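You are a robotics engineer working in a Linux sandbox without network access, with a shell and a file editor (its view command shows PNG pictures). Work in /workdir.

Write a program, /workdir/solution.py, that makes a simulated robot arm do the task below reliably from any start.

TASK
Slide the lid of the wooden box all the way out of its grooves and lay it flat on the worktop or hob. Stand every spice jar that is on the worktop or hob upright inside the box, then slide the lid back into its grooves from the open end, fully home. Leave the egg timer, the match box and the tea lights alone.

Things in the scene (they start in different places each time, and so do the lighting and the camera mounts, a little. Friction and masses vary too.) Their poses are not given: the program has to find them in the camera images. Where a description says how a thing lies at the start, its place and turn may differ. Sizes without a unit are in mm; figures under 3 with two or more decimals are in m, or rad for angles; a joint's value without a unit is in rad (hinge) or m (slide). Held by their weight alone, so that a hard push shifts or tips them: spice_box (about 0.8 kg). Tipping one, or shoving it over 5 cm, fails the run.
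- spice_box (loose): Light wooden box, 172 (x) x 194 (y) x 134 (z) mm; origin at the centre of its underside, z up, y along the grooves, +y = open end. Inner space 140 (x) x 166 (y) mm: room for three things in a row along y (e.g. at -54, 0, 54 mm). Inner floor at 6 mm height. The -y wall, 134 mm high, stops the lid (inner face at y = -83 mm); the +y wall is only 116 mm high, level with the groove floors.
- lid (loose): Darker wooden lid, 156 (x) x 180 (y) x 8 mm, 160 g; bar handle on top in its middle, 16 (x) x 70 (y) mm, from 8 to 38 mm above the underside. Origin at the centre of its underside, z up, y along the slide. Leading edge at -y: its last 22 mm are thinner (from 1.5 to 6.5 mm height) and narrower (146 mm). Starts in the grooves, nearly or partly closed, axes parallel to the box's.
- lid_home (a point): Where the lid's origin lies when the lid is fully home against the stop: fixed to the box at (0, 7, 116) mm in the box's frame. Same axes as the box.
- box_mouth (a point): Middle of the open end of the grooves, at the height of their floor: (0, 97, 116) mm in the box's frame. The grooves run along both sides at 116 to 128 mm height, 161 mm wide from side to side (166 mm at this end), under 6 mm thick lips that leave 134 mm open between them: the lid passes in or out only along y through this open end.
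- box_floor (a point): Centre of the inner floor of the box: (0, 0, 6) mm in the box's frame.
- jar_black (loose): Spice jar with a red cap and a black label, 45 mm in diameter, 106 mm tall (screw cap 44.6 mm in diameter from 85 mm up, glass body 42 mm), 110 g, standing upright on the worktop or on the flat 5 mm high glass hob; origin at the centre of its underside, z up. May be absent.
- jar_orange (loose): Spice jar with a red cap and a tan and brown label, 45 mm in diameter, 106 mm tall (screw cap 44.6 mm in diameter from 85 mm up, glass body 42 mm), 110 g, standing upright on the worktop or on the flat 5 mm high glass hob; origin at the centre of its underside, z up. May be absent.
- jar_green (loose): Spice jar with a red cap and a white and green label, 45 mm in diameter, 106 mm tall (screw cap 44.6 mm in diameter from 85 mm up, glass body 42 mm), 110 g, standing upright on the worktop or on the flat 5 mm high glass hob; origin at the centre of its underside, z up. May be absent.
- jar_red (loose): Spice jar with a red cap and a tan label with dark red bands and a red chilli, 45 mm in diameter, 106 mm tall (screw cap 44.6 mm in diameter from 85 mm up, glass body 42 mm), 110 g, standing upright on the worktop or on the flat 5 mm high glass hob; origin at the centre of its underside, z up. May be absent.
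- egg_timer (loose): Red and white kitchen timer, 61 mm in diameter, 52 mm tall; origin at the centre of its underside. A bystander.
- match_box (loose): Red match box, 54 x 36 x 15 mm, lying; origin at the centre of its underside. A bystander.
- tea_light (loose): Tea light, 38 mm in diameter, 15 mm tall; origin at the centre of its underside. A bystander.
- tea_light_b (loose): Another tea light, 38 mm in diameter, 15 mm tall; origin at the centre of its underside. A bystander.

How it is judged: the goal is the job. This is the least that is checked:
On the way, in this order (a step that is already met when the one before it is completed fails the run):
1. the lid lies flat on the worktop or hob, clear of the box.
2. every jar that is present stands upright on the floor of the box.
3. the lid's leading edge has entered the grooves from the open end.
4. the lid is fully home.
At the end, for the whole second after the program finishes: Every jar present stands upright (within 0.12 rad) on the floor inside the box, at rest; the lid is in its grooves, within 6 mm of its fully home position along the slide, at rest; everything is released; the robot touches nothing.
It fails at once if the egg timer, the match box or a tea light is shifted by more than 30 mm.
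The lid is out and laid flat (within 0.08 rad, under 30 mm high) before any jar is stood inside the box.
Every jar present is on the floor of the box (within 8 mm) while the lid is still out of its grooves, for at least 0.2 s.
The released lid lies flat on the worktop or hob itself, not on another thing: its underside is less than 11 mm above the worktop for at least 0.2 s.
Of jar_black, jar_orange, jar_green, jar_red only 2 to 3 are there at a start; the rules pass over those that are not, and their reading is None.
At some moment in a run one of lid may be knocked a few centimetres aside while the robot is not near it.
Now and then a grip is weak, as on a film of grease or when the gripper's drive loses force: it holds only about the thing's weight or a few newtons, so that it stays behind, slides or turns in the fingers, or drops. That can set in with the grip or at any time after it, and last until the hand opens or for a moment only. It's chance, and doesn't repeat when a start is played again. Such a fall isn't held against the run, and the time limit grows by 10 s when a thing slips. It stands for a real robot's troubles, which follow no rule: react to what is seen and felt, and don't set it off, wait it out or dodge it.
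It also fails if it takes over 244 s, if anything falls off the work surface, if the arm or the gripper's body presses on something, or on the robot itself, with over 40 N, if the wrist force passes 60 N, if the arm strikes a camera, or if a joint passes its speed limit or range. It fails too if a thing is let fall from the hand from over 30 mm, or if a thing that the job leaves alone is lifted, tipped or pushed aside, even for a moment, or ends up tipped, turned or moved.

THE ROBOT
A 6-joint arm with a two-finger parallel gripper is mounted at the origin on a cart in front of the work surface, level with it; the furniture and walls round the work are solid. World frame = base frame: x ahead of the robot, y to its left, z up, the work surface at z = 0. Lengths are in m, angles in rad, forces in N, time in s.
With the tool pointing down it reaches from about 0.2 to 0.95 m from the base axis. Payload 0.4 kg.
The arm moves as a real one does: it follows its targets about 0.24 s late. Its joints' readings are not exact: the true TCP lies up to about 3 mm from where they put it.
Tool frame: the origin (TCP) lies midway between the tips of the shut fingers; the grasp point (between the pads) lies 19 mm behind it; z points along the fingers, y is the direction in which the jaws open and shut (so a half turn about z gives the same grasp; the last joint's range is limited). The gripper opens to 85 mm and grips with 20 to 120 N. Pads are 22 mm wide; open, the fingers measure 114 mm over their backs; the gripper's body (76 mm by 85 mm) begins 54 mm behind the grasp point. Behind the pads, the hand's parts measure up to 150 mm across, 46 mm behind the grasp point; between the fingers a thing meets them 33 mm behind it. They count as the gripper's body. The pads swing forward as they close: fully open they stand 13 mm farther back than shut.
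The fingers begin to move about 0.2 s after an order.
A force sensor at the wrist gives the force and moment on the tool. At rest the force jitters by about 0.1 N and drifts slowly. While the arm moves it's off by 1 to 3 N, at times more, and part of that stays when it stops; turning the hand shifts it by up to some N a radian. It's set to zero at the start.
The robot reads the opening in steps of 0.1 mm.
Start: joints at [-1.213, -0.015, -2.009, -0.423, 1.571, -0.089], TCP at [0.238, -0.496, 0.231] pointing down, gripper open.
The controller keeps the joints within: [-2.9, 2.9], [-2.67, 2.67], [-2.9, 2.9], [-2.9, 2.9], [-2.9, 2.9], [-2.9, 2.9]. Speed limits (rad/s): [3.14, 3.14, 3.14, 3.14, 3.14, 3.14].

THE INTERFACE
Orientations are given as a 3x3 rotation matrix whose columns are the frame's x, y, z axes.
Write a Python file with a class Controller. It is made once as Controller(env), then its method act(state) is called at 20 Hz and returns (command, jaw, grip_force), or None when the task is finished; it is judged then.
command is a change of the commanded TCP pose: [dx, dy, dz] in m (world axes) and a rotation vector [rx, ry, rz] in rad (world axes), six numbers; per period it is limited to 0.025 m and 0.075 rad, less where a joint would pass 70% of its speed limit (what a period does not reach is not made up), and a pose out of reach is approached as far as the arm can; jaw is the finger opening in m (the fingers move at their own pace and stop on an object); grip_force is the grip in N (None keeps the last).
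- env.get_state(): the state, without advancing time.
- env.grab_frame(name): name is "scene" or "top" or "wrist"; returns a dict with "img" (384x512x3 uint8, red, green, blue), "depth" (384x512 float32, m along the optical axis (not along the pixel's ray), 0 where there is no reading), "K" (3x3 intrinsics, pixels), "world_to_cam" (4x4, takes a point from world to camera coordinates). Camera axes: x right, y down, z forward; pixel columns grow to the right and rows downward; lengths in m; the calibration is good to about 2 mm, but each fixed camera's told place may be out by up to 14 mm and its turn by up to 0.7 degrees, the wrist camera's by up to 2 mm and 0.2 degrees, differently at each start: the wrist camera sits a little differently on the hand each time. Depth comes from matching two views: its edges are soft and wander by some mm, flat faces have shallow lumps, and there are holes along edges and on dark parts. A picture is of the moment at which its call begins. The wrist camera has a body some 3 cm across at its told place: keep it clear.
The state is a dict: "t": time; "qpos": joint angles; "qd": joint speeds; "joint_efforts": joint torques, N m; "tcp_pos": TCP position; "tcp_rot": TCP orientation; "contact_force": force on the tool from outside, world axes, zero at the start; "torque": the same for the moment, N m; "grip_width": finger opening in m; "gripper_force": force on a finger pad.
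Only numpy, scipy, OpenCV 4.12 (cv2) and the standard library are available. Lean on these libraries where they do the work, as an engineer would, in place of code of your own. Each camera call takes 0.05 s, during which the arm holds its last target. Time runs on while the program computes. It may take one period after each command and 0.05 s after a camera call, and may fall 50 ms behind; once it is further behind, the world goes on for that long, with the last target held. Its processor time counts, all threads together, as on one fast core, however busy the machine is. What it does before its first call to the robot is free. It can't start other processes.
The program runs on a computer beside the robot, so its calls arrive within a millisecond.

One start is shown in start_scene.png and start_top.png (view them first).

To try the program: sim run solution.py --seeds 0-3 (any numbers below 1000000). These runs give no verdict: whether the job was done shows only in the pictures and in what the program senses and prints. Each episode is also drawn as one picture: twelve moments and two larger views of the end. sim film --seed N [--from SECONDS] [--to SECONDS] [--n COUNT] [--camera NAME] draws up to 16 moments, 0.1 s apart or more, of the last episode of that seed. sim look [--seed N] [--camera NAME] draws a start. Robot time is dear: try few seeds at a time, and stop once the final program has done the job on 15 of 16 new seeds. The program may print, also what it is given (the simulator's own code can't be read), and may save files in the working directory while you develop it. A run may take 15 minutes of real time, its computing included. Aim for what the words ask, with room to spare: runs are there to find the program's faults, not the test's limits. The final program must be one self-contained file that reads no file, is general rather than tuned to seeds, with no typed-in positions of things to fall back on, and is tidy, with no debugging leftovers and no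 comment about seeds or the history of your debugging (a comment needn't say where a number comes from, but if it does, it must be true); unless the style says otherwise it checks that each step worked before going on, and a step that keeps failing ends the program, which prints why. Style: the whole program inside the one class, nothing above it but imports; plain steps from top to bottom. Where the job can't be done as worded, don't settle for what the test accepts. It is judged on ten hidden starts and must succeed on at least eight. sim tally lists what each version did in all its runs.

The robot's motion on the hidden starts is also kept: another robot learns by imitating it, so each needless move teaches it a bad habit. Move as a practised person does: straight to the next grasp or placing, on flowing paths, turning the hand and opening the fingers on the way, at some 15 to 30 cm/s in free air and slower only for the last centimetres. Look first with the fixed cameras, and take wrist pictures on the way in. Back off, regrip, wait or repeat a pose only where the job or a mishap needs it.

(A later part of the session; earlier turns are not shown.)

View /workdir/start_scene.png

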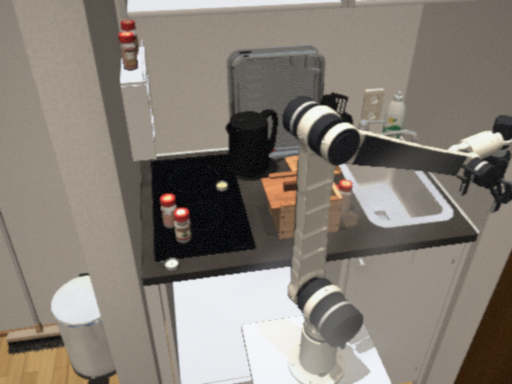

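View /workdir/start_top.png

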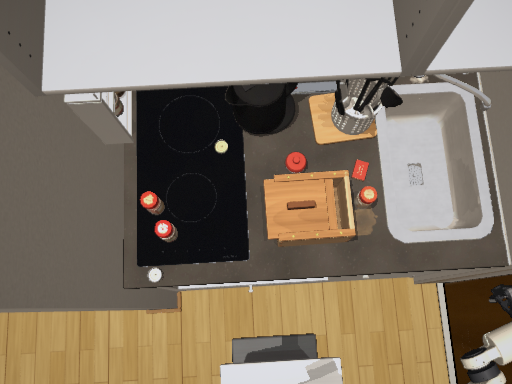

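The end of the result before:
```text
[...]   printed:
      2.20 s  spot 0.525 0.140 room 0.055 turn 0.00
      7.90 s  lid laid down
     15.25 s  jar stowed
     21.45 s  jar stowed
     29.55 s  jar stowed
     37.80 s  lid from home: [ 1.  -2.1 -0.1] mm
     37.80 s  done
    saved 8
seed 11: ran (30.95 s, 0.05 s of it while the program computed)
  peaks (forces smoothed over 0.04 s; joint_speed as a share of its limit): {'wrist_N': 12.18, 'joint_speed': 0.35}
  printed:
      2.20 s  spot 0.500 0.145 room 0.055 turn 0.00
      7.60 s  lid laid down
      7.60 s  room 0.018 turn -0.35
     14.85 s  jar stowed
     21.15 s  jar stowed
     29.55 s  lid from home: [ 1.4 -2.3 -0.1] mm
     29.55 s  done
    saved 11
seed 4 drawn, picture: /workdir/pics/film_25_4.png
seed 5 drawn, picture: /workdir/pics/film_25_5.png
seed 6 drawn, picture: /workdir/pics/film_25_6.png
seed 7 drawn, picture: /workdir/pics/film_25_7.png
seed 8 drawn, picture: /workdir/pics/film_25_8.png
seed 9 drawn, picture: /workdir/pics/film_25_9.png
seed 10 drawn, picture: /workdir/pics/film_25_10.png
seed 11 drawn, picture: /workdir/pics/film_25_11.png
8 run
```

```bash
cd /workdir; cat > v.py <<'E'
from off import *
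inv=np.linalg.inv
for k in range(12):
    d=load(k);c=C(Env(d));c.say=lambda t:0;c.survey();v=c.top
    z=v.pts[...,2];out=[]
    for j in c.jars:
        m=(np.linalg.norm(v.pts[...,:2]-j[:2,3],axis=2)<.026)&(z>.085)&(v.hsv[...,1]>130);h=(v.hsv[m][:,0].astype(int)+90)%180-90
        out.append((np.percentile(h,[25,75]).tolist(),int((h<8).sum()),round(float(c.fit(v,j,c.JAR,.01)[1]),2)))
    l=c.transform(inv(c.box),v.pts.reshape(-1,3));m=(c.outline_distance(l,c.BOX_FOOT)<.003)&(l[:,2]>.085)&(l[:,2]<.13)
    w=v.hsv.reshape(-1,3)[m]
    print(k,'wood',np.percentile(w[:,0],[.5,5,50,99]),np.percentile(w[:,1],[2,50]),out)
for r in (5,9,10):
  log,fr,notes=pickle.load(open(f'runs/{r}.pkl','rb'))
  for t,n in notes:
    if 'jar [' in n and eval(n.split('jar ')[1].split(' moved')[0])[2]>100:
        i=int(n.split('#')[1].split()[0]);p=np.array(eval(n.split('jar ')[1].split(' moved')[0])[:3])/1e3
        Pp,ok=cloud(fr[i][2]);q=Pp[ok]-p;q=q[(np.hypot(q[:,0],q[:,1])<.019)&(abs(q[:,2]-.106)<.025)]
        print(r,np.degrees(c.plane(q)[:2]),n[n.index('moved'):][:40])
E
python3 v.py
```

```text
0 wood [13. 14. 14. 16.] [116.44 148.  ] [([4.0, 5.0], 203, 0.8), ([3.0, 4.0], 156, 0.78), ([2.0, 2.0], 160, 0.85)]
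1 wood [13. 14. 15. 17.] [129. 154.] [([2.0, 2.0], 157, 0.86), ([5.0, 6.75], 116, 0.74)]
2 wood [12. 13. 14. 17.] [132. 156.] [([4.5, 6.0], 174, 0.77), ([3.0, 4.0], 155, 0.84), ([5.0, 7.0], 131, 0.93)]
3 wood [12. 14. 14. 17.] [118. 146.] [([4.0, 5.0], 192, 0.76), ([2.0, 2.0], 142, 0.77)]
4 wood [13. 15. 16. 23.] [107. 140.] [([3.0, 4.0], 154, 0.86), ([2.0, 2.0], 139, 0.89)]
5 wood [13. 14. 15. 19.] [126. 151.] [([3.0, 4.0], 143, 0.8), ([5.0, 7.0], 116, 0.87)]
6 wood [14. 14. 16. 20.] [115. 135.] [([3.0, 4.0], 142, 0.82), ([5.0, 6.0], 180, 0.86)]
7 wood [13. 14. 15. 21.] [101. 148.] [([5.0, 6.0], 179, 0.82), ([3.0, 4.0], 148, 0.85), ([5.0, 7.0], 127, 0.8)]
8 wood [13. 14. 14. 22.] [128. 151.] [([1.0, 2.0], 177, 0.91), ([3.0, 3.0], 170, 0.82)]
9 wood [13. 13. 14. 17.] [128. 149.] [([3.0, 4.0], 166, 0.89), ([2.0, 2.0], 152, 0.73), ([5.0, 7.0], 112, 0.8)]
10 wood [13. 14. 15. 19.] [127. 152.] [([5.0, 6.0], 171, 0.82), ([3.0, 4.0], 141, 0.85), ([2.0, 2.0], 150, 0.95)]
11 wood [13. 14. 14. 17.] [123. 153.] [([4.0, 5.0], 184, 0.78), ([5.0, 6.0], 143, 0.84)]
5 [ 0.6278 -0.9298] moved [-0.0, 0.2, 0.3, -0.0, 0.0, -0.0] 
5 [0.5039 0.5475] moved [-0.2, 1.4, 0.4, 0.0, 0.0, 0.0] 0.
9 [-0.3488  0.0512] moved [0.6, 0.8, 0.4, -0.0, 0.0, -0.0] 0
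9 [-0.3309  0.1894] moved [0.4, -0.5, 0.2, 0.0, 0.0, 0.0] 0.
9 [-0.5769  0.1918] moved [0.6, -0.7, 0.4, -0.0, 0.0, -0.0] 
10 [-0.3015  0.2581] moved [-1.3, -1.1, 0.2, 0.0, 0.0, -0.0] 
10 [0.3657 0.6054] moved [-1.0, 1.7, 0.6, 0.0, 0.0, 0.0] 0.
10 [0.738  1.4799] moved [-0.8, 1.4, 0.4, -0.0, 0.0, 0.0] 0
```

```bash
cd /workdir; cp solution.py v1.py; cat > solution.py <<'E'
from collections import deque
from types import SimpleNamespace

import cv2
import numpy as np
from numpy.linalg import inv, norm
from scipy.optimize import least_squares
from scipy.spatial.transform import Rotation


class Controller:
    """Opens the spice box, stands the jars in it and slides the lid home.

    The job is the generator job(): every yield is one control period.
    Poses are 4x4 matrices in the world frame, lengths are in metres.
    """

    class Mishap(Exception):
        """A step did not work and has to be tried again."""

    # Outlines in plan are unions of rounded rectangles: (x, y, half x, half y, corner radius).
    BOX_FOOT = [(0, 0, 0.086, 0.097, 0)]
    BOX_RIM = [(-0.0765, 0, 0.0095, 0.097, 0), (0.0765, 0, 0.0095, 0.097, 0), (0, -0.09, 0.086, 0.007, 0)]
    LID_FOOT = [(0, 0.011, 0.078, 0.079, 0), (0, 0, 0.073, 0.09, 0)]
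    HANDLE = [(0, 0, 0.008, 0.035, 0)]
    CAP = [(0, 0, 0.0223, 0.0223, 0.0223)]

    # What is fitted to the depth images: flat top faces as (height, outline), the part of the first
    # face that gives the height, the band in which to look for it, and the least tilt that is believed.
    BOX = SimpleNamespace(name="box", faces=[(0.134, BOX_RIM)], flat=BOX_RIM, band=0.007, least_tilt=np.inf)
    LID = SimpleNamespace(name="lid", faces=[(0.008, LID_FOOT), (0.038, HANDLE)], flat=LID_FOOT[:1], band=0.025, least_tilt=0)
    JAR = SimpleNamespace(name="jar", faces=[(0.106, CAP)], flat=CAP, band=0.025, least_tilt=0.09)

    # The half-open hand and the wrist as blocks in the tool frame: (centre, half sizes).
    HAND = [((0, 0, -0.018), (0.012, 0.050, 0.018)), ((0, 0, -0.045), (0.016, 0.066, 0.010)),
            ((0, 0, -0.085), (0.018, 0.072, 0.030)), ((0, 0, -0.200), (0.040, 0.045, 0.130)),
            ((0.068, 0, -0.142), (0.018, 0.018, 0.020))]

    FLOOR_Z, GROOVE_Z = 0.006, 0.116     # in the box's frame
    HOME_Y, OUT_Y = 0.007, 0.202         # lid origin when home, and when clear of the grooves
    LID_TIP_Z, JAR_TIP_Z = 0.014, 0.080  # TCP above the underside of the thing it grips
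    CARRY_Z = 0.166                      # underside of a jar that passes over the box
    CLEAR_Z = 0.190                      # TCP of the empty hand that passes over the box
    PERIOD, FAST, TRIES = 0.05, 0.33, 5

    # ------------------------------------------------------------------ the job

    def __init__(self, env):
        cv2.setNumThreads(1)
        self.env = env
        self.state = env.get_state()
        self.commanded, self.goal = self.hand(), self.hand()
        self.strokes, self.sent = [], deque(maxlen=16)
        self.free_force = np.zeros(3)
        self.jaw, self.grip_force = 0.085, 50.0
        self.held_width = self.in_hand = None
        self.top_fix = np.eye(4)
        self.top = self.box = self.lid = self.spot = self.clutter = None
        self.jars, self.stowed, self.jar_count = [], [], 0
        self.steps = self.job()

    def act(self, state):
        self.state = state
        try:
            next(self.steps)
        except StopIteration:
            return None
        except RuntimeError as reason:
            self.say(f"giving up: {reason}")
            return None
        return self.next_command(), self.jaw, self.grip_force

    def job(self):
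        self.survey()
        yield from self.persist(self.take_lid_out, self.recover_lid)
        while len(self.stowed) < self.jar_count:
            yield from self.persist(self.stow_jar, self.recover_jar)
        self.follow_knocked_lid()
        yield from self.persist(self.put_lid_back, self.recover_lid)
        self.say("done")

    def persist(self, step, recover):
        for attempt in range(self.TRIES):
            try:
                if attempt:
                    yield from recover()
                yield from step()
                return
            except self.Mishap as mishap:
                self.say(f"{step.__name__}: {mishap}")
                self.halt()
        raise RuntimeError(f"{step.__name__} failed {self.TRIES} times")

    def survey(self):
        """Finds the box, the lid, the jars and whatever else stands about with the top camera."""
        self.top_fix = self.levelling(self.look("top"))
        self.top = self.look("top")
        self.box, self.lid = self.find_box_and_lid(self.top)
        self.jars = [jar for jar in self.find_jars(self.top) if not self.in_box(jar)]
        self.jar_count = len(self.jars)
        if not self.jars:
            raise RuntimeError("no jar seen")
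        pts = self.top.pts[::2, ::2][self.top.ok[::2, ::2]]
        pts = pts[(pts[:, 2] > 0.012) & (pts[:, 2] < 0.7) & (pts[:, 0] > 0.3)]
        pts = self.apart(self.apart(pts, self.box, self.BOX_FOOT, 0.03), self.lid, self.LID_FOOT, 0.03)
        for jar in self.jars:
            pts = self.apart(pts, jar, self.CAP, 0.035)
        self.clutter = pts
        self.say(f"found the box and {self.jar_count} jars")

    def take_lid_out(self):
        if self.lid_laid():
            return
        self.jaw = 0.045
        yield from self.move(self.lid_grasp(0.095), until=0.9)
        view = self.look("wrist")
        self.see_lid(view, doubt=0.04)
        if self.spot is None:
            rough = self.box[:2, 3].copy()
            self.box[2, 3] = self.lid[2, 3] - self.GROOVE_Z
            self.see_box(view, doubt=0.03)
            self.shift_top_view(self.box[:2, 3] - rough)
            self.spot = self.choose_lid_spot()
        yield from self.grip_lid(0.095)

        if self.lid_engaged():
            self.see_held_lid()
            yield from self.move(self.holding(self.in_grooves(self.lid_slide())), until=0.3)
            yield from self.draw_lid_out()
        else:
            yield from self.lift_lid(until=0.8)
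        yield from self.lay_lid_down()
        yield from self.rise(self.CLEAR_Z)
        self.see_lid(self.look("wrist"), doubt=0.03)
        if not self.lid_laid():
            raise self.Mishap("the lid does not lie flat and clear of the box")
        self.say("lid laid down")

    def stow_jar(self):
        if not self.jars:
            return
        if not self.held_width:
            yield from self.pick_jar()
        slot = self.pose((0, self.choose_slot(), self.FLOOR_Z))
        over = self.hand_down((*(self.box @ slot)[:2, 3], self.CARRY_Z + self.JAR_TIP_Z), self.box_hand_yaw())
        yield from self.rise(over[2, 3])
        yield from self.move(over, until=0.95)
        view = self.look("wrist")
        self.see_box(view)
        self.in_hand = inv(view.hand) @ self.locate(view, view.hand @ self.in_hand, self.JAR, doubt=0.01)

        place = self.pose((self.box @ slot)[:3, 3], self.yaw_of(over @ self.in_hand))
        yield from self.move(self.holding(self.raised(place, self.CARRY_Z - place[2, 3])), until=0.3)
        yield from self.set_down(place)
        yield from self.release(0.058)
        yield from self.rise(self.CLEAR_Z)
        jar = self.locate(self.look("wrist"), place, self.JAR, doubt=0.01)
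        if abs(jar[2, 3] - place[2, 3]) > 0.005 or jar[2, 2] < np.cos(0.12):
            raise self.Mishap("the jar does not stand on the floor of the box")
        self.stowed.append(jar)
        self.jars.pop(0)
        self.say("jar stowed")

    def put_lid_back(self):
        self.jaw = 0.045
        above = self.lid_grasp(0.08)
        yield from self.move(self.raised(above, max(0.0, self.CLEAR_Z - above[2, 3])), until=0.65)
        yield from self.move(above, until=0.8)
        self.see_lid(self.look("wrist"), doubt=0.04)
        yield from self.grip_lid(0.08)

        if self.lid_engaged():
            self.see_held_lid()
            yield from self.move(self.holding(self.in_grooves(self.lid_slide())), until=0.6)
        else:
            yield from self.lift_lid(until=0.45)
            yield from self.enter_grooves()
        yield from self.move(self.holding(self.in_grooves(self.HOME_Y + 0.006)), speed=0.18, until=0.85, limit=15)
        yield from self.move(self.holding(self.in_grooves(self.HOME_Y - 0.0005, lift=0.001)), speed=0.02, limit=15)
        yield from self.arrive(0.002)
        yield from self.release(0.045)

        yield from self.move(self.raised(self.goal, 0.085))
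        view = self.look("wrist")
        self.see_box(view, doubt=0.01)
        self.lid = self.in_grooves(self.HOME_Y, lift=0)
        self.see_lid(view, doubt=0.04)
        gap = self.lid_slide() - self.HOME_Y
        if not self.lid_engaged() or gap > 0.002:
            raise self.Mishap(f"the lid is {gap * 1000:.0f} mm from home")
        self.say(f"lid home, seen {gap * 1000:.1f} mm from the stop")

    # ------------------------------------------------------------------ handling the lid

    def lid_grasp(self, back=0.0):
        """Hand pose on the handle, or back from it, with the camera over the lid's leading edge."""
        lid = self.lid if self.lid[2, 2] < np.cos(0.03) else self.pose(self.lid[:3, 3], self.yaw_of(self.lid))
        return lid @ self.hand_down((0, 0, self.LID_TIP_Z + back), -np.pi / 2)

    def grip_lid(self, hover):
        yield from self.line_up(self.lid_grasp(hover))
        yield from self.move(self.lid_grasp(), speed=0.2, limit=12)
        yield from self.grip(self.lid, width=0.016, force=70)

    def draw_lid_out(self):
        """Draws the held lid along the grooves, and further if it is seen to lag in the fingers."""
        for _ in range(3):
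            yield from self.move(self.holding(self.in_grooves(self.OUT_Y + 0.005)), speed=0.2, limit=15)
            self.see_held_lid()
            if (inv(self.box) @ self.goal @ self.in_hand)[1, 3] > self.OUT_Y - 0.005:
                return
        raise self.Mishap("the lid keeps staying behind")

    def lay_lid_down(self):
        height = (self.goal @ self.in_hand)[2, 3] - self.spot[2, 3]
        yield from self.move(self.holding(self.raised(self.spot, height)), until=0.6)
        self.see_held_lid()
        yield from self.set_down(self.spot, depth=0.007)
        self.lid = self.spot
        yield from self.release(0.066)

    def lift_lid(self, until):
        """Lifts the held lid to the height of the grooves, away from the box if it leans on it."""
        away = max(0.0, self.OUT_Y - self.lid_slide()) * self.box[:3, 1]
        up = self.in_grooves(self.OUT_Y)[2, 3] - self.lid[2, 3]
        yield from self.move(self.pose(away + (0, 0, up)) @ self.goal, until=until if norm(away) < 0.005 else 1.0)

    def enter_grooves(self):
        """Feeds the held lid in, steering by pictures that show both it and the box's mouth."""
        self.see_held_lid()
        yield from self.move(self.holding(self.in_grooves(self.OUT_Y)))
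        yield from self.arrive(0.004)
        self.see_box(self.see_held_lid())
        yield from self.line_up(self.holding(self.in_grooves(self.OUT_Y - 0.004)), near=0.008)
        yield from self.move(self.holding(self.in_grooves(0.135)), speed=0.08, until=0.85, limit=9)
        self.see_box(self.see_held_lid())
        if not self.lid_engaged():
            raise self.Mishap("the lid missed the grooves")

    def in_grooves(self, y, lift=0.002):
        return self.box @ self.pose((0, y, self.GROOVE_Z + lift))

    def lid_slide(self):
        return (inv(self.box) @ self.lid)[1, 3]

    def lid_engaged(self):
        x, y, z, _ = inv(self.box) @ self.lid @ (0, -0.09, 0.004, 1)
        return abs(x) < 0.015 and y < 0.095 and -0.002 < z - self.GROOVE_Z < 0.014 and self.lid[2, 2] > np.cos(0.35)

    def lid_laid(self):
        underside = self.transform(inv(self.box) @ self.lid, self.patch(0.078, 0.09, 0))
        return (underside[:, 2].mean() < 0.009 and self.lid[2, 2] > np.cos(0.05)
                and self.outline_distance(underside, self.BOX_FOOT).min() > 0.006)

    # ------------------------------------------------------------------ handling jars

    def pick_jar(self):
        """Grips the handiest jar by its cap, and puts it first in the list."""
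        index, yaw = self.choose_jar_grasp()
        self.jars.insert(0, self.jars.pop(index))
        self.jaw = 0.066
        yield from self.move(self.hand_down((*self.jars[0][:2, 3], self.CLEAR_Z), yaw), until=0.9)
        jar = self.jars[0] = self.locate(self.look("wrist"), self.jars[0], self.JAR, doubt=0.02)
        yield from self.line_up(self.hand_down((*jar[:2, 3], self.CLEAR_Z), yaw))
        yield from self.move(self.hand_down(jar[:3, 3] + (0, 0, self.JAR_TIP_Z), yaw), speed=0.22, limit=12)
        yield from self.grip(jar, width=0.044, force=50)

    def shift_fallen_jar(self, jar):
        """Stands a fallen jar up on a bare spot or, if the hand has no room for that, lays it where it has."""
        grasp, place = self.choose_fallen_jar_move(jar)
        back = self.pose((0, 0, -0.08))
        self.jaw = 0.066
        yield from self.move(self.at_height(grasp @ back, self.CLEAR_Z), until=0.8)
        yield from self.move(grasp @ back, until=0.7, limit=12)
        yield from self.move(grasp, speed=0.12, limit=12)
        yield from self.grip(jar, width=0.043, force=80)

        final = self.holding(place)
        middle = self.hand_down((*self.in_grooves(self.OUT_Y)[:2, 3], 0.26), (self.hand_yaw(grasp) + self.hand_yaw(final)) / 2)
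        yield from self.rise(0.24, until=0.8)
        yield from self.move(middle, until=0.8)
        yield from self.move(self.at_height(final, 0.25), until=0.95)
        yield from self.set_down(place, depth=0.012)
        yield from self.release(0.066)
        yield from self.move(self.goal @ back, speed=0.15, until=0.8)

    def in_box(self, jar):
        return self.outline_distance((inv(self.box) @ jar)[None, :3, 3], self.BOX_FOOT)[0] < 0

    def box_hand_yaw(self):
        """Yaw of the hand with its jaws across the box and its camera towards the stop."""
        return self.yaw_of(self.box) - np.pi / 2

    # ------------------------------------------------------------------ recovering

    def recover_lid(self):
        """Lets go of the lid where that is safe, and finds the lid and the box again."""
        if self.held_width:
            self.see_held_lid()
            if self.lid_engaged() and self.lid_slide() < 0.13:
                yield from self.release(0.045)
            else:
                if self.lid[2, 3] > 0.08 and self.lid_slide() < self.OUT_Y:
                    yield from self.draw_lid_out()
                yield from self.lay_lid_down()
        view = yield from self.overview(self.goal[:2, 3] - 0.03 * self.box[:2, 1])
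        self.lid = self.find_lid(view)
        self.see_box(view, doubt=0.03)

    def recover_jar(self):
        """Finds all the jars again and stands fallen ones up. A jar still in the hand stays there."""
        if self.held_width:
            if self.goal[2, 2] < -0.9 and abs(self.in_hand[2, 2]) > 0.8:
                return
            yield from self.move(self.raised(self.goal, 0.01))
            raise RuntimeError("the way is blocked with a fallen jar in the hand")
        place = self.goal[:2, 3]
        for _ in range(6):
            wrist = yield from self.overview(place)
            top = self.look("top")
            self.take_stock(wrist, top)
            if len(self.jars) + len(self.stowed) >= self.jar_count:
                return
            self.lid = self.fit(wrist, self.lid, self.LID, doubt=0.06)[0]
            fallen = self.find_fallen_jar(wrist)
            if fallen is not None and norm(fallen[:2, 3] - place) < 0.12:
                self.say("a jar has fallen over")
                yield from self.shift_fallen_jar(fallen)
                place = (self.goal @ self.pose((0, 0, 0.08)))[:2, 3]
                continue
            fallen = self.find_fallen_jar(top) if fallen is None else fallen
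            place = self.box[:2, 3] if fallen is None else (fallen @ (0, 0, 0.053, 1))[:2]
        raise RuntimeError("a jar is lost, or lies where it can't be stood up")

    def overview(self, place):
        """Opens the hand, lifts it well clear and takes a wrist picture from over place."""
        if self.jaw < 0.045:
            self.jaw = 0.058
            yield from self.wait(0.3)
        yield from self.rise(0.28, until=0.8)
        self.jaw = 0.085
        yield from self.move(self.hand_down((place[0], min(place[1], self.left_limit(place)), 0.28), self.box_hand_yaw()))
        yield from self.arrive(0.005)
        return self.look("wrist")

    def left_limit(self, place):
        """How far left the upright hand can go at place before it meets the wall."""
        wall = self.clutter[(self.clutter[:, 2] > 0.28) & (np.abs(self.clutter[:, 0] - place[0]) < 0.1) & (self.clutter[:, 1] > 0.2)]
        return wall[:, 1].min(initial=np.inf) - 0.07

    def take_stock(self, *views):
        """Lists the upright jars in and out of the box. One that no view shows is kept only if it is hidden in all."""
        found = []
        for view in views:
            for jar in self.find_jars(view):
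                jar, score = self.fit(view, jar, self.JAR, doubt=0.01)
                if score > view.agreement - 0.1 and not self.near(jar, found, 0.035):
                    found.append(jar)
        for jar in self.stowed + self.jars[1:]:
            if not self.near(jar, found, 0.035) and all(self.hidden(view, jar[:3, 3] + (0, 0, 0.106)) for view in views):
                found.append(jar)
        self.stowed = [jar for jar in found if self.in_box(jar)]
        self.jars = [jar for jar in found if not self.in_box(jar)]

    def follow_knocked_lid(self):
        try:
            lid = self.find_lid(self.look("top"))
            self.lid = self.pose((*lid[:2, 3], self.lid[2, 3]), self.yaw_of(lid))
        except self.Mishap:
            self.say("the top camera does not show the lid; leaving it to the wrist camera")

    # ------------------------------------------------------------------ choosing

    def choose_lid_spot(self):
        """A bare patch for the lid near the mouth of the box, as far from other things as there is room for."""
        grid, room = self.floor_plan(self.bare_surface(self.top), unseen=[(0, 0.1, 0.1, 0.07, 0)])
        way = norm(grid[..., :2] - self.in_grooves(self.OUT_Y)[:2, 3], axis=2)
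        square = np.mgrid[-26:27, -26:27, 0:1].reshape(3, -1).T * (grid[1, 0, 0] - grid[0, 0, 0])
        options = []
        for turn in np.radians([0, -10, 10, -20, 20]):
            yaw = self.yaw_of(self.box) + turn
            shape = self.outline_distance(self.transform(self.pose((0, 0, 0), -yaw), square), self.LID_FOOT) <= 0
            least = cv2.erode(room, np.uint8(shape.reshape(53, 53)))
            score = np.minimum(least, 0.055) - 0.12 * way - 0.04 * abs(turn) - (least < 0.008)
            best = np.unravel_index(score.argmax(), score.shape)
            options.append((score[best], least[best], *grid[best][:2], yaw))
        _, least, x, y, yaw = max(options)
        if least < 0.008:
            raise RuntimeError("no room to lay the lid down")
        return self.pose((x, y, self.box[2, 3] + 0.005), yaw)

    def choose_jar_grasp(self):
        """The jar and hand yaw with room for the hand and the least turning."""
        options = []
        for index, jar in enumerate(self.jars):
            obstacles = self.obstacles(but=jar)
            obstacles = obstacles[norm(obstacles[:, :2] - jar[:2, 3], axis=1) < 0.13]
            for turn in np.radians(np.arange(-40, 141, 10)):
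                yaw = self.box_hand_yaw() + turn
                if np.arctan2(jar[1, 3], jar[0, 3]) - yaw < 2.75:
                    room = self.hand_room(self.hand_down(jar[:3, 3] + (0, 0, self.JAR_TIP_Z), yaw), obstacles)
                    way = norm(jar[:2, 3] - self.goal[:2, 3])
                    options.append((-min(room, 0.018) + 0.004 * abs(turn) + 0.002 * way, index, yaw))
        return min(options)[1:]

    def choose_slot(self):
        """Place along the box for the next jar: the first free one of the row, or else the roomiest."""
        for y in [-0.036, 0.036] if self.jar_count < 3 else [-0.0535, -0.001, 0.0515]:
            if not self.near(self.box @ self.pose((0, y, 0)), self.stowed, 0.048):
                return y
        row = np.linspace(-0.057, 0.057, 39)
        taken = np.array([(inv(self.box) @ jar)[:2, 3] for jar in self.stowed])
        room = np.hypot(taken[:, 0], row[:, None] - taken[:, 1]).min(axis=1)
        if room.max() < 0.046:
            raise RuntimeError("no room left in the box")
        return row[room.argmax()]

    def choose_fallen_jar_move(self, jar):
        """A grasp on the fallen jar and a pose to put the jar down in.

        A hand that leans 45 degrees over the cap leans 45 degrees the other way once the jar is upright.
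        """
        obstacles = self.obstacles()
        grid, room = self.floor_plan(self.bare_surface(self.top) | self.bare_surface(self.look("top")))
        spots, room = grid[::4, ::4].reshape(-1, 3), room[::4, ::4].ravel()
        for pose, outline in [(self.lid, self.LID_FOOT)] + [(other, self.CAP) for other in self.jars]:
            room = np.minimum(room, self.outline_distance(self.transform(inv(pose), spots), outline))
        order = np.argsort(norm(spots[:, :2] - self.box[:2, 3], axis=1) - 3 * np.minimum(room, 0.08))
        spots, room = spots[order] + (0, 0, self.box[2, 3] + 0.005), room[order]
        sideways = np.pi / 2 * np.array([-1, 1, -0.7, 0.7, -0.4, 0.4])

        def fits(hand):
            leans_inward = hand[:2, 2] @ hand[:2, 3] / norm(hand[:2, 3]) > 0.45
            path = (hand, hand @ self.pose((0, 0, -0.06)), self.raised(hand, 0.07), self.raised(hand, 0.14))
            return not leans_inward and all(self.hand_room(pose, obstacles) > 0.005 for pose in path)

        grasp = self.fallen_grasp(jar, along=0.093, lean=np.pi / 4)
        if fits(grasp):
            for spot in spots[room > 0.04][:40]:
                for heading in sideways:
                    side = np.sign(grasp[:3, 0] @ jar[:3, 2])
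                    place = self.pose(spot, heading + np.pi * (side > 0))
                    place = self.pose(spot, heading)
                    final = place @ inv(jar) @ grasp
                    if -1.85 < self.hand_yaw(final) < 1.3 and fits(final):
                        return grasp, place
        for along in (0.053, 0.075, 0.03, 0.093, 0.015):
            grasp = self.fallen_grasp(jar, along, lean=0)
            if self.hand_room(grasp, obstacles) < 0.002:
                continue
            for spot in spots[room > 0.06][:40]:
                for heading in sideways:
                    place = self.lying(spot + (0, 0, 0.0215), heading)
                    final = place @ inv(jar) @ grasp
                    if -1.85 < self.hand_yaw(final) < 1.3 and fits(final) and fits(self.fallen_grasp(place, 0.093, np.pi / 4)):
                        return grasp, place
        raise RuntimeError("no room to stand the fallen jar up")

    def fallen_grasp(self, jar, along, lean):
        """Hand pose that grips a lying jar at `along` from its underside and leans towards its cap."""
        heading = np.arctan2(jar[1, 2], jar[0, 2])
        yaw = (heading + 1.85) % np.pi - 1.85
        hand = self.hand_down((jar @ (0, 0, along, 1))[:3], yaw)
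        hand = self.displaced(hand, np.r_[0, 0, 0, lean * np.cross((0, 0, 1), jar[:3, 2])])
        return hand @ self.pose((0, 0, 0.013))

    def obstacles(self, but=None):
        """Points on everything the hand must keep clear of."""
        angles = np.linspace(0, 2 * np.pi, 24)
        ring = np.c_[0.0225 * np.cos(angles), 0.0225 * np.sin(angles), np.zeros(24)]
        pts = [self.clutter, self.transform(self.lid, self.patch(0.008, 0.035, 0.038))]
        for share in (0.25, 0.5, 0.75, 1.0):
            pts.append(self.transform(self.box, self.patch(0.086, 0.097, 0.134 * share)))
            pts += [ring + jar[:3, 3] + (0, 0, 0.106 * share) for jar in self.jars if jar is not but]
        return np.vstack(pts)

    def hand_room(self, hand, obstacles):
        pts = self.transform(inv(hand), obstacles)
        pts = pts[np.abs(pts[:, :2]).max(axis=1) < 0.11]
        return min(norm(np.maximum(np.abs(pts - centre) - half, 0), axis=1).min(initial=0.02) for centre, half in self.HAND)

    def floor_plan(self, bare, unseen=None):
        """A grid on the work surface and each point's distance from anything not bare in the top view.

        unseen is an outline in the box's frame that is hidden from the camera but known to be bare.
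        """
        cell = 0.005
        grid = np.mgrid[0.25:0.85:cell, -0.6:0.6:cell, 0:1:1].transpose(1, 2, 3, 0)[:, :, 0]
        pixels = self.project(self.top, grid.reshape(-1, 3)).reshape(*grid.shape[:2], 2)
        free = cv2.remap(bare, np.float32(pixels), None, cv2.INTER_NEAREST)
        local = self.transform(inv(self.box), grid.reshape(-1, 3))
        if unseen:
            free[self.outline_distance(local, unseen).reshape(free.shape) < 0] = 1
        free[self.outline_distance(local, self.BOX_FOOT).reshape(free.shape) < 0] = 0
        return grid, cv2.distanceTransform(free, cv2.DIST_L2, cv2.DIST_MASK_PRECISE) * cell

    # ------------------------------------------------------------------ seeing

    def look(self, camera):
        """A picture as world points and colours, with the hand's pose at that moment."""
        hand = self.hand(self.env.get_state())
        frame = self.env.grab_frame(camera)
        cam, depth, K = inv(frame["world_to_cam"]), frame["depth"], frame["K"]
        if camera == "top":
            cam, depth = self.top_fix @ cam, cv2.medianBlur(depth, 3)
        rows, cols = np.ogrid[:depth.shape[0], :depth.shape[1]]
        right, down = np.float32((cols - K[0, 2]) / K[0, 0]), np.float32((rows - K[1, 2]) / K[1, 1])
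        hsv = cv2.cvtColor(frame["img"], cv2.COLOR_RGB2HSV)
        hue, saturation, value = cv2.split(hsv)
        ok = depth > 0
        return SimpleNamespace(
            pts=cv2.transform(cv2.merge([depth * right, depth * down, depth]), cam[:3]), ok=ok, value=value,
            red=ok & ((hue < 10) | (hue > 170)) & (saturation > 130) & (value > 40),
            wood=ok & (hue > 5) & (hue < 26) & (saturation > 85),
            cam=cam, K=K, hand=hand, agreement=0.7 if camera == "top" else 0.88)

    def levelling(self, view):
        """Correction of the top camera that puts the dark work surface at z = 0."""
        fix = np.eye(4)
        fix[2, [0, 1, 3]] = (0, 0, 0.002) - self.plane(view.pts[view.ok & (np.abs(view.pts[..., 2]) < 0.04) & (view.value < 110)])
        return fix

    def shift_top_view(self, shift):
        """Moves all that the top camera saw by its error as found with the wrist camera."""
        fix = self.pose((*shift, 0))
        self.top_fix, self.top.cam = fix @ self.top_fix, fix @ self.top.cam
        self.clutter = self.transform(fix, self.clutter)
        self.jars = [fix @ jar for jar in self.jars]

    def bare_surface(self, view):
        """Image mask of the worktop and hob where nothing stands. The black glass has holes in its depth."""
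        level = view.ok & (np.abs(view.pts[..., 2]) < 0.012)
        dark = view.value < max(1.5 * np.percentile(view.value[level], 70), 90)
        taken = np.uint8(~(dark & (level | ~view.ok)))
        return 1 - cv2.morphologyEx(taken, cv2.MORPH_OPEN, np.ones((3, 3), np.uint8))

    def find_box_and_lid(self, view):
        """The closed box is the largest wooden patch at its height; the handle is nearer its open end."""
        z = view.pts[..., 2]
        mask = cv2.morphologyEx(np.uint8(view.wood & (z > 0.113) & (z < 0.17)), cv2.MORPH_OPEN, np.ones((3, 3), np.uint8))
        count, labels, stats, _ = cv2.connectedComponentsWithStats(mask)
        if count < 2:
            raise RuntimeError("no box seen")
        pts = view.pts[labels == 1 + stats[1:, cv2.CC_STAT_AREA].argmax()]
        centre, sides, angle = cv2.minAreaRect(np.ascontiguousarray(pts[:, :2]))
        yaw = np.radians(angle) + (np.pi / 2 if sides[0] > sides[1] else 0)
        middle = self.pose((*centre, 0), yaw)
        handle = pts[np.argsort(pts[:, 2])[-100:]]
        if self.transform(inv(middle), handle)[:, 1].mean() < 0:
            middle = self.pose((*centre, 0), yaw + np.pi)
        box, _ = self.fit(view, middle @ self.pose((0, 0.097 - max(sides) / 2, 0)), self.BOX, doubt=0.01)
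        lid, _ = self.fit(view, middle @ self.pose((0, max(sides) / 2 - 0.09, self.GROOVE_Z)), self.LID, doubt=0.01)
        return box, box @ self.pose((0, (inv(box) @ lid)[1, 3], self.GROOVE_Z))

    def find_lid(self, view):
        """The lid wherever it has gone: the wooden board near where it was, in the grooves or outside the box."""
        pts = self.transform(inv(self.box), view.pts[view.wood])
        pts = pts[::len(pts) // 8000 + 1]
        outside = self.outline_distance(pts, self.BOX_FOOT) > 0.008
        in_grooves = (np.abs(pts[:, 0]) < 0.06) & (np.abs(pts[:, 1]) < 0.08) & (np.abs(pts[:, 2] - 0.125) < 0.005)
        pts = pts[(pts[:, 2] > 0.002) & (pts[:, 2] < 0.2) & (outside | in_grooves)]
        last = inv(self.box) @ self.lid
        centre = last[:3, 3]
        for reach in (0.2, 0.15, 0.13, 0.13):
            board = pts[norm(pts[:, :2] - centre[:2], axis=1) < reach]
            if len(board) < 100:
                raise self.Mishap("the lid is not in sight")
            centre = board.mean(axis=0)
        slope_x, slope_y, offset = self.plane(board)
        guess = self.box @ self.tilted((*centre[:2], centre[:2] @ (slope_x, slope_y) + offset), slope_x, slope_y)
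        for turn in (0, -0.6, 0.6):
            lid, score = self.fit(view, guess @ self.pose((0, 0, -0.008), self.yaw_of(last) + turn), self.LID, doubt=0.06)
            if score > view.agreement:
                return lid
        raise self.Mishap("the lid can't be made out")

    def red_patches(self, view, low, high):
        """Centres of the cap-sized red patches between two heights."""
        stride = max(1, round(0.002 * view.K[0, 0] / (view.cam[2, 3] - high)))
        pts = view.pts[::stride, ::stride][view.red[::stride, ::stride]]
        pts = pts[(pts[:, 2] > low) & (pts[:, 2] < high), :2][:2500]
        centres = []
        while len(pts) >= 40:
            centre = pts[(norm(pts[:, None] - pts[None, ::4], axis=2) < 0.02).sum(axis=1).argmax()]
            for _ in range(8):
                cap = norm(pts - centre, axis=1) < 0.03
                centre = pts[cap].mean(axis=0)
            if cap.sum() >= 40:
                centres.append(centre)
            pts = pts[~cap]
        return centres

    def find_jars(self, view):
        return [self.pose((*centre, 0.002)) for centre in self.red_patches(view, 0.085, 0.128)]

    def find_fallen_jar(self, view):
        """A jar on its side: a low red patch that was not there at first, at the end of a ridge as long as a jar."""
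        pts = view.pts[view.ok & (view.pts[..., 2] > 0.026) & (view.pts[..., 2] < 0.064)]
        pts = self.apart(self.apart(pts, self.box, self.BOX_FOOT, 0.004), self.lid, self.HANDLE, 0.004)
        for jar in self.jars:
            pts = self.apart(pts, jar, self.CAP, 0.006)
        low_clutter = self.clutter[(self.clutter[:, 2] > 0.03) & (self.clutter[:, 2] < 0.07)]
        for cap in self.red_patches(view, 0.024, 0.064):
            around = pts[norm(pts[:, :2] - cap, axis=1) < 0.11]
            if len(around) < 50 or norm(low_clutter[:, :2] - cap, axis=1).min(initial=1) < 0.012:
                continue
            frames = [self.pose((*cap, 0), yaw) for yaw in np.radians(np.arange(0, 360, 8))]
            body = [(0.042, 0, 0.054, 0.021, 0)]
            frame = max(frames, key=lambda f: (self.outline_distance(self.transform(inv(f), around), body) < 0).sum())
            ridge = around[self.outline_distance(self.transform(inv(frame), around), body) < 0.008]
            if len(ridge) < 50:
                continue
            middle = ridge[:, :2].mean(axis=0)
            axis = np.linalg.eigh(np.cov(ridge[:, :2].T))[1][:, 1]
            axis *= np.sign(axis @ (cap - middle))
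            foot, head = np.percentile((ridge[:, :2] - middle) @ axis, [1, 99])
            crest = ridge[ridge[:, 2] > np.percentile(ridge[:, 2], 95) - 0.01]
            across = np.array([-axis[1], axis[0]])
            middle = middle + axis * (foot + head) / 2 + across * np.mean(np.percentile((crest[:, :2] - middle) @ across, [3, 97]))
            if 0.085 < head - foot < 0.125:
                return self.lying((*middle, np.percentile(ridge[:, 2], 90) - 0.021), np.arctan2(axis[1], axis[0]))
        return None

    def hidden(self, view, point):
        col, row = self.project(view, point[None])[0].astype(int)
        if not (5 <= row < view.ok.shape[0] - 5 and 5 <= col < view.ok.shape[1] - 5):
            return True
        return np.percentile(view.pts[row - 5:row + 6, col - 5:col + 6, 2], 80) > point[2] + 0.02

    def see_box(self, view, doubt=0.005):
        self.box = self.locate(view, self.box, self.BOX, doubt)

    def see_lid(self, view, doubt):
        lid, score = self.fit(view, self.lid, self.LID, doubt)
        self.lid = lid if score > view.agreement else self.find_lid(view)

    def see_held_lid(self):
        view = self.look("wrist")
        self.lid = view.hand @ self.in_hand
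        self.see_lid(view, doubt=0.03)
        self.in_hand = inv(view.hand) @ self.lid
        return view

    def locate(self, view, guess, thing, doubt):
        pose, score = self.fit(view, guess, thing, doubt)
        if score < view.agreement - 0.05:
            raise self.Mishap(f"the {thing.name} is not where it should be")
        return pose

    def fit(self, view, guess, thing, doubt):
        """Fits a thing's top faces to the depth image, coarse to fine, from a guess that is out by up to doubt.

        Returns the pose and the share of the pixels near the outlines that agree with it.
        """
        pose, top = guess, thing.faces[0][0]
        for blur in [b for b in (0.03, 0.012, 0.004) if b < doubt] + [0.0015]:
            pts = self.points_round(view, pose, thing, margin=3 * blur + 0.01, spacing=blur / 2)
            flat = pts[(self.outline_distance(pts, thing.flat) < -0.003) & (np.abs(pts[:, 2] - top) < thing.band)]
            if len(flat) < 8:
                return guess, 0.0
            slope_x, slope_y, height = self.plane(flat)
            if np.hypot(slope_x, slope_y) < thing.least_tilt or (thing.least_tilt and len(flat) < 300):
                slope_x, slope_y, height = 0, 0, np.median(flat[:, 2])
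            step = self.tilted((0, 0, height), slope_x, slope_y) @ self.pose((0, 0, -top))
            pose, pts = pose @ step, self.transform(inv(step), pts)

            # A pixel shows a face (+1) or sees past it (-1); one that shows something above it says nothing.
            eye = (inv(pose) @ view.cam)[:3, 3]
            samples = []
            for z, outline in thing.faces:
                seen = pts[pts[:, 2] < z + 0.004]
                on = seen[:, 2] > z - 0.004
                reach = np.where(on, 1.0, (z - eye[2]) / (seen[:, 2] - eye[2]))
                xy = eye[:2] + reach[:, None] * (seen[:, :2] - eye[:2])
                near = np.abs(self.outline_distance(xy, outline)) < 2 * blur + 0.002
                samples.append((xy[near], np.where(on[near], 1.0, -1.0), outline))

            def misfit(q):
                """For a shift q[:2] in mm and a turn q[2] in 0.01 rad; what the image leaves open stays as guessed."""
                turn = self.pose((0, 0, 0), q[2] / 100)[:2, :2]
                errors = [side + np.tanh(self.outline_distance((xy - q[:2] / 1000) @ turn, outline) / blur)
                          for xy, side, outline in samples]
                return np.concatenate(errors + [q * 0.02 / doubt * (0.0015 / blur) ** 1.5])

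            result = least_squares(misfit, np.zeros(3), method="lm", ftol=1e-3, max_nfev=40)
            pose = pose @ self.pose((*result.x[:2] / 1000, 0), result.x[2] / 100)
        return pose, np.mean(np.abs(result.fun[:-3]) < 1.6) if len(result.fun) > 60 else 0.0

    def points_round(self, view, pose, thing, margin, spacing):
        """The depth points, in a thing's frame, of the part of the image that it fills."""
        top, outline = thing.faces[0]
        half = np.max([(abs(x) + half_x, abs(y) + half_y) for x, y, half_x, half_y, _ in outline], axis=0) + margin
        area = self.transform(pose, self.patch(*half, top))
        pixels = self.project(view, area)
        (left, upper), (right, lower) = np.clip([pixels.min(axis=0), pixels.max(axis=0)], 0, max(view.ok.shape)).astype(int)
        stride = max(1, round(spacing * view.K[0, 0] / norm(area.mean(axis=0) - view.cam[:3, 3])))
        window = np.s_[upper:lower:stride, left:right:stride]
        return self.transform(inv(pose), view.pts[window][view.ok[window]])

    # ------------------------------------------------------------------ moving

    def move(self, goal, speed=FAST, until=1.0, limit=25.0):
        """Adds a smooth stroke to goal and runs for the share `until` of its time, or until it meets `limit` N.

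        Strokes that are still under way carry on beneath it, which rounds the corners.
        """
        shift = self.difference(goal, self.planned()) - self.remaining()
        way, turn = norm(shift[:3]), norm(shift[3:])
        seconds = max(1.5 * way / speed, np.sqrt(6 * way / 1.3), 1.5 * turn / 1.2, np.sqrt(turn), 0.25)
        stroke = SimpleNamespace(shift=shift, ticks=int(np.ceil(seconds / self.PERIOD)), done=0)
        self.strokes.append(stroke)
        self.goal, self.free_force = goal, self.state["contact_force"]
        while stroke.done < until * stroke.ticks:
            yield from self.tick(limit)

    def line_up(self, goal, near=0.025):
        """Corrects the goal after a picture: a small correction blends into the next stroke, a large one comes first."""
        change = self.difference(goal, self.goal)
        small = norm(change[:3]) + 0.1 * norm(change[3:]) < near
        yield from self.move(goal, until=0.3 if small else 1.0)

    def rise(self, height, until=0.65):
        if height > self.goal[2, 3] + 0.002:
            yield from self.move(self.at_height(self.goal, height), until=until)

    def arrive(self, distance):
        """Lets the arm, which follows late, come to within distance of its goal."""
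        for _ in range(14):
            if norm(self.state["tcp_pos"] - self.goal[:3, 3]) < distance:
                return
            yield from self.tick()

    def grip(self, pose, width, force):
        """Shuts the fingers on the thing at pose, which is about width across."""
        yield from self.arrive(0.012)
        self.jaw, self.grip_force = 0.0, force
        widths = []
        while len(widths) < 8 or (abs(widths[-1] - widths[-2]) > 0.0003 and len(widths) < 40):
            yield
            widths.append(self.state["grip_width"])
        if abs(widths[-1] - width) > 0.005:
            raise self.Mishap(f"the fingers shut to {widths[-1] * 1000:.0f} mm")
        self.held_width, self.in_hand = widths[-1], inv(self.hand()) @ pose

    def holding(self, pose):
        """Hand pose that puts the held thing at the given pose."""
        return pose @ inv(self.in_hand)

    def set_down(self, place, depth=0.004):
        """Lowers the held thing to just above place, then feels for the surface down to depth below it."""
        yield from self.move(self.holding(self.raised(place, 0.005)), speed=0.25, limit=10)
        yield from self.move(self.holding(self.raised(place, -depth)), speed=0.018, until=0)
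        for _ in range(self.strokes[-1].ticks + 6):
            yield from self.tick()
            if self.state["contact_force"][2] - self.free_force[2] > 2.5:
                self.halt()
                self.goal = self.raised(self.goal, 0.001)
                return

    def release(self, opening):
        width, self.held_width = self.held_width, None
        self.jaw = opening
        for _ in range(30):
            yield
            if self.state["grip_width"] > width + 0.004:
                return
        raise RuntimeError("the fingers do not open")

    def wait(self, seconds):
        for _ in range(round(seconds / self.PERIOD)):
            yield

    def tick(self, limit=25.0):
        """One period, watching the grip and the wrist force."""
        yield
        if self.held_width and self.state["grip_width"] < self.held_width - 0.008:
            self.held_width = None
            raise self.Mishap("it slipped out of the fingers")
        push = norm(self.state["contact_force"] - self.free_force)
        if push > limit:
            raise self.Mishap(f"met {push:.0f} N on the way")

    def halt(self):
        """Drops the rest of the motion and holds the hand where it is."""
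        self.strokes = []
        self.goal = self.hand()

    def remaining(self):
        shares = [(stroke.shift, stroke.done / stroke.ticks) for stroke in self.strokes]
        return sum((shift * (1 - u * u * (3 - 2 * u)) for shift, u in shares), np.zeros(6))

    def planned(self):
        return self.displaced(self.goal, -self.remaining())

    def next_command(self):
        # The commanded pose can't be read: it is summed up, and trimmed by the readings while the arm is slow and free.
        now = self.state["t"]
        lag = sum((step * min(1.0, np.exp((0.15 - now + t) / 0.1)) for t, step in self.sent), np.zeros(6))
        if norm(lag[:3]) < 0.055 and norm(lag[3:]) < 0.1 and norm(self.state["contact_force"]) < 5:
            error = self.difference(self.displaced(self.hand(), lag), self.commanded)
            self.commanded = self.displaced(self.commanded, 0.09 * error)
        for stroke in self.strokes:
            stroke.done += 1
        self.strokes = [stroke for stroke in self.strokes if stroke.done < stroke.ticks]
        step = self.difference(self.planned(), self.commanded)
        step /= max(1.0, norm(step[:3]) / 0.024, norm(step[3:]) / 0.072)
        self.commanded = self.displaced(self.commanded, step)
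        self.sent.append((now, step))
        return step

    def say(self, text):
        print(f"{self.state['t']:6.2f} s  {text}")

    # ------------------------------------------------------------------ geometry

    def hand(self, state=None):
        state = state or self.state
        pose = self.pose(state["tcp_pos"])
        pose[:3, :3] = state["tcp_rot"]
        return pose

    def hand_down(self, position, yaw):
        return self.pose(position, yaw) @ np.diag([1.0, -1.0, -1.0, 1.0])

    def lying(self, middle, heading):
        """Pose of a jar on its side, from its middle and the direction in which its cap points."""
        return self.pose(middle, heading) @ self.displaced(self.pose((-0.053, 0, 0)), np.array([0, 0, 0, 0, np.pi / 2, 0]))

    def tilted(self, position, slope_x, slope_y):
        """Pose on a plane that rises by the given slopes along x and y."""
        slope = max(np.hypot(slope_x, slope_y), 1e-9)
        return self.displaced(self.pose(position), np.array([0, 0, 0, slope_y, -slope_x, 0]) * np.arctan(slope) / slope)

    def raised(self, pose, height):
        return self.pose((0, 0, height)) @ pose

    def at_height(self, pose, height):
        return self.raised(pose, height - pose[2, 3])

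    def project(self, view, pts):
        local = self.transform(inv(view.cam), pts)
        return (local @ view.K.T)[:, :2] / np.maximum(local[:, 2:], 0.01)

    def apart(self, pts, pose, outline, margin):
        """Those points that lie more than margin outside a thing's outline."""
        return pts[self.outline_distance(self.transform(inv(pose), pts), outline) > margin]

    @staticmethod
    def near(jar, others, distance):
        return any(norm(jar[:2, 3] - other[:2, 3]) < distance for other in others)

    @staticmethod
    def pose(position, yaw=0.0):
        pose = np.eye(4)
        pose[:2, :2] = [[np.cos(yaw), -np.sin(yaw)], [np.sin(yaw), np.cos(yaw)]]
        pose[:3, 3] = position
        return pose

    @staticmethod
    def yaw_of(pose):
        return np.arctan2(pose[1, 0], pose[0, 0])

    @staticmethod
    def patch(half_x, half_y, height):
        """Points that cover a level rectangle."""
        return np.mgrid[-half_x:half_x:13j, -half_y:half_y:13j, height:height:1j].reshape(3, -1).T

    @staticmethod
    def transform(pose, pts):
        return cv2.transform(np.float64(pts)[:, None], pose[:3])[:, 0] if len(pts) else np.zeros((0, 3))

    @staticmethod
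    def difference(to, start):
        return np.r_[to[:3, 3] - start[:3, 3], Rotation.from_matrix(to[:3, :3] @ start[:3, :3].T).as_rotvec()]

    @staticmethod
    def displaced(pose, shift):
        moved = pose.copy()
        moved[:3, 3] += shift[:3]
        moved[:3, :3] = Rotation.from_rotvec(shift[3:]).as_matrix() @ pose[:3, :3]
        return moved

    @staticmethod
    def outline_distance(pts, outline):
        """Signed distance in plan from an outline, negative inside."""
        distances = []
        for x, y, half_x, half_y, radius in outline:
            dx, dy = np.abs(pts[:, 0] - x) - half_x + radius, np.abs(pts[:, 1] - y) - half_y + radius
            outside = np.sqrt(np.maximum(dx, 0) ** 2 + np.maximum(dy, 0) ** 2)
            distances.append(outside + np.minimum(np.maximum(dx, dy), 0) - radius)
        return np.min(distances, axis=0)

    @staticmethod
    def plane(pts):
        """(a, b, c) of the plane z = a x + b y + c on which most of the points lie."""
        pts = pts[::len(pts) // 2000 + 1]
        design = np.c_[pts[:, :2], np.ones(len(pts))]
        plane = np.array([0, 0, np.median(pts[:, 2])])
        for _ in range(6):
            error = np.abs(pts[:, 2] - design @ plane)
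            keep = error <= max(2.5 * np.median(error), 0.0008)
            plane = np.linalg.lstsq(design[keep], pts[keep, 2], rcond=None)[0]
        return plane
E
python3 - <<'E'
s=open('solution.py').read()
s=s.replace("self.hand_yaw(","self.yaw_of(")
s=s.replace('''                    side = np.sign(grasp[:3, 0] @ jar[:3, 2])
                    place = self.pose(spot, heading + np.pi * (side > 0))
''','')
open('solution.py','w').write(s)
h=open('hook.txt').read()
h=h.replace("        try: r=_C.act(s,st)","""        if DROP and s.held_width and not getattr(s,'dropped',0) and eval(DROP,{},dict(w=st['grip_width'],p=st['tcp_pos'],n=len(s.stowed),s=s,st=st)):
            s.dropped=st['t']; s.say('[FORCED DROP]')
        try:
            r=_C.act(s,st)
            if r is not None and getattr(s,'dropped',0) and st['t']<s.dropped+.25: r=(r[0],s.held_width+.012,r[2])""").replace("_C = Controller","_C = Controller\nDROP = ''")
h=h.replace("    def say(s,t)","""    def choose_fallen_jar_move(s,j):
        s.say(f'fallen {j[:3,3].round(3)} axis {j[:3,2].round(2)}')
        g,p=_C.choose_fallen_jar_move(s,j); s.say(f'grasp {g[:3,3].round(3)} z {g[:3,2].round(2)} place {p[:3,3].round(3)} axis {p[:3,2].round(2)} final z {(p@inv(j)@g)[:3,2].round(2)}'); return g,p
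    def say(s,t)""")
open('hook.txt','w').write(h)
E
cat > dev.sh <<'E'
cat solution.py hook.txt | sed "s|^DROP = ''|DROP = '$2'|" > dev.py; sim run dev.py --seeds $1 | grep -v "drawn"
E
cat > v.py <<'E'
from off import *
inv=np.linalg.inv
for k in range(12):
    d=load(k);c=C(Env(d));t=time.process_time();c.survey();t1=time.process_time()
    sp=c.choose_lid_spot();t2=time.process_time();c.lid=sp;g=c.choose_jar_grasp();print(P(c.box),P(sp),g[0],round(g[1]-c.box_hand_yaw(),2),np.round([t1-t,t2-t1,time.process_time()-t2],3))
# top-camera lid search on the recorded runs
for r in range(1,12):
    log,fr,notes=pickle.load(open(f'runs/{r}.pkl','rb'))
    tops=[f for n,s,f in fr if n=='top'];d={'state':log[0][0],'top':tops[0]};c=C(Env(d));c.say=lambda t:0;c.survey();c.lid=c.choose_lid_spot();d['top']=tops[-1]
    t=time.process_time();v=c.look('top');l=c.find_lid(v);t=time.process_time()-t;print(r,P(inv(c.lid)@l),round(c.fit(v,l,c.LID,.003)[1],2),round(t,3))
E
python3 v.py
```

```text
  0.20 s  found the box and 3 jars
[ 496.85 -117.42   -0.23    0.      0.    -12.44] [525.   125.     4.77   0.     0.   -12.44] 0 0.0 [0.042 0.012 0.018]
  0.20 s  found the box and 2 jars
[ 507.41 -103.25   -0.87    0.      0.    -10.19] [525.   140.     4.13   0.     0.   -10.19] 1 0.0 [0.042 0.017 0.022]
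  0.20 s  found the box and 3 jars
[531.7  -66.41  -0.69   0.     0.     6.35] [500.   150.     4.31   0.     0.     6.35] 1 0.0 [0.044 0.017 0.015]
  0.20 s  found the box and 2 jars
[ 486.87 -128.06   -0.43    0.      0.     -0.81] [495.   130.     4.57   0.     0.    -0.81] 0 0.0 [0.038 0.014 0.02 ]
  0.20 s  found the box and 2 jars
[ 540.68 -116.56   -0.85    0.      0.    -10.61] [570.   125.     4.15   0.     0.   -10.61] 1 0.7 [0.043 0.013 0.023]
  0.20 s  found the box and 2 jars
[517.39 -84.57  -0.16   0.     0.    -6.46] [530.   155.     4.84   0.     0.    -6.46] 0 0.0 [0.04  0.012 0.016]
  0.20 s  found the box and 2 jars
[ 504.2  -126.33    0.24    0.      0.     -3.45] [500.   115.     5.24   0.     0.    -3.45] 1 0.0 [0.035 0.013 0.017]
  0.20 s  found the box and 3 jars
[492.11 -79.6   -0.87   0.     0.     2.75] [480.   120.     4.13   0.     0.     2.75] 1 0.0 [0.04  0.017 0.011]
  0.20 s  found the box and 2 jars
[ 557.21 -101.42   -0.23    0.      0.     -6.26] [575.   115.     4.77   0.     0.    -6.26] 0 0.0 [0.045 0.014 0.016]
  0.20 s  found the box and 3 jars
[ 516.15 -100.41   -0.99    0.      0.     -9.73] [535.   140.     4.01   0.     0.    -9.73] 2 0.0 [0.044 0.012 0.023]
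  0.20 s  found the box and 3 jars
[ 512.21 -113.59    0.01    0.      0.      2.96] [495.   110.     5.01   0.     0.     2.96] 0 0.0 [0.045 0.017 0.023]
  0.20 s  found the box and 2 jars
[ 471.17 -109.7    -0.25    0.      0.    -11.07] [495.   135.     4.75   0.     0.   -11.07] 0 -0.52 [0.043 0.017 0.008]
1 [-2.16 -3.97 -1.17  0.31  0.62  0.69] 0.84 0.023
2 [-12.24  -1.04  -0.15   0.22   0.67  -0.4 ] 0.83 0.025
3 [-7.32  2.64 -0.17 -0.25 -0.22 -0.11] 0.88 0.021
4 [ 18.67 103.89  -3.88  -5.4    0.1  -25.79] 0.65 0.043
5 [-4.49  2.87 -0.55 -0.05 -0.25 -0.25] 0.89 0.02
6 [51.95 -7.59 -0.02 -1.03  0.15  0.99] 0.8 0.028
7 [-66.35  19.62  -0.83  -0.54   0.48   6.8 ] 0.88 0.022
8 [-9.89  3.23  0.8  -1.01  0.39  1.68] 0.81 0.091
9 [17.26 34.56 -0.29 -0.74  1.34 -0.29] 0.83 0.019
10 [ 2.93 -4.56 -0.06 -0.73 -0.12 -8.88] 0.87 0.023
11 [-4.75  8.09 -0.61 -0.52 -0.57  0.53] 0.85 0.022
```

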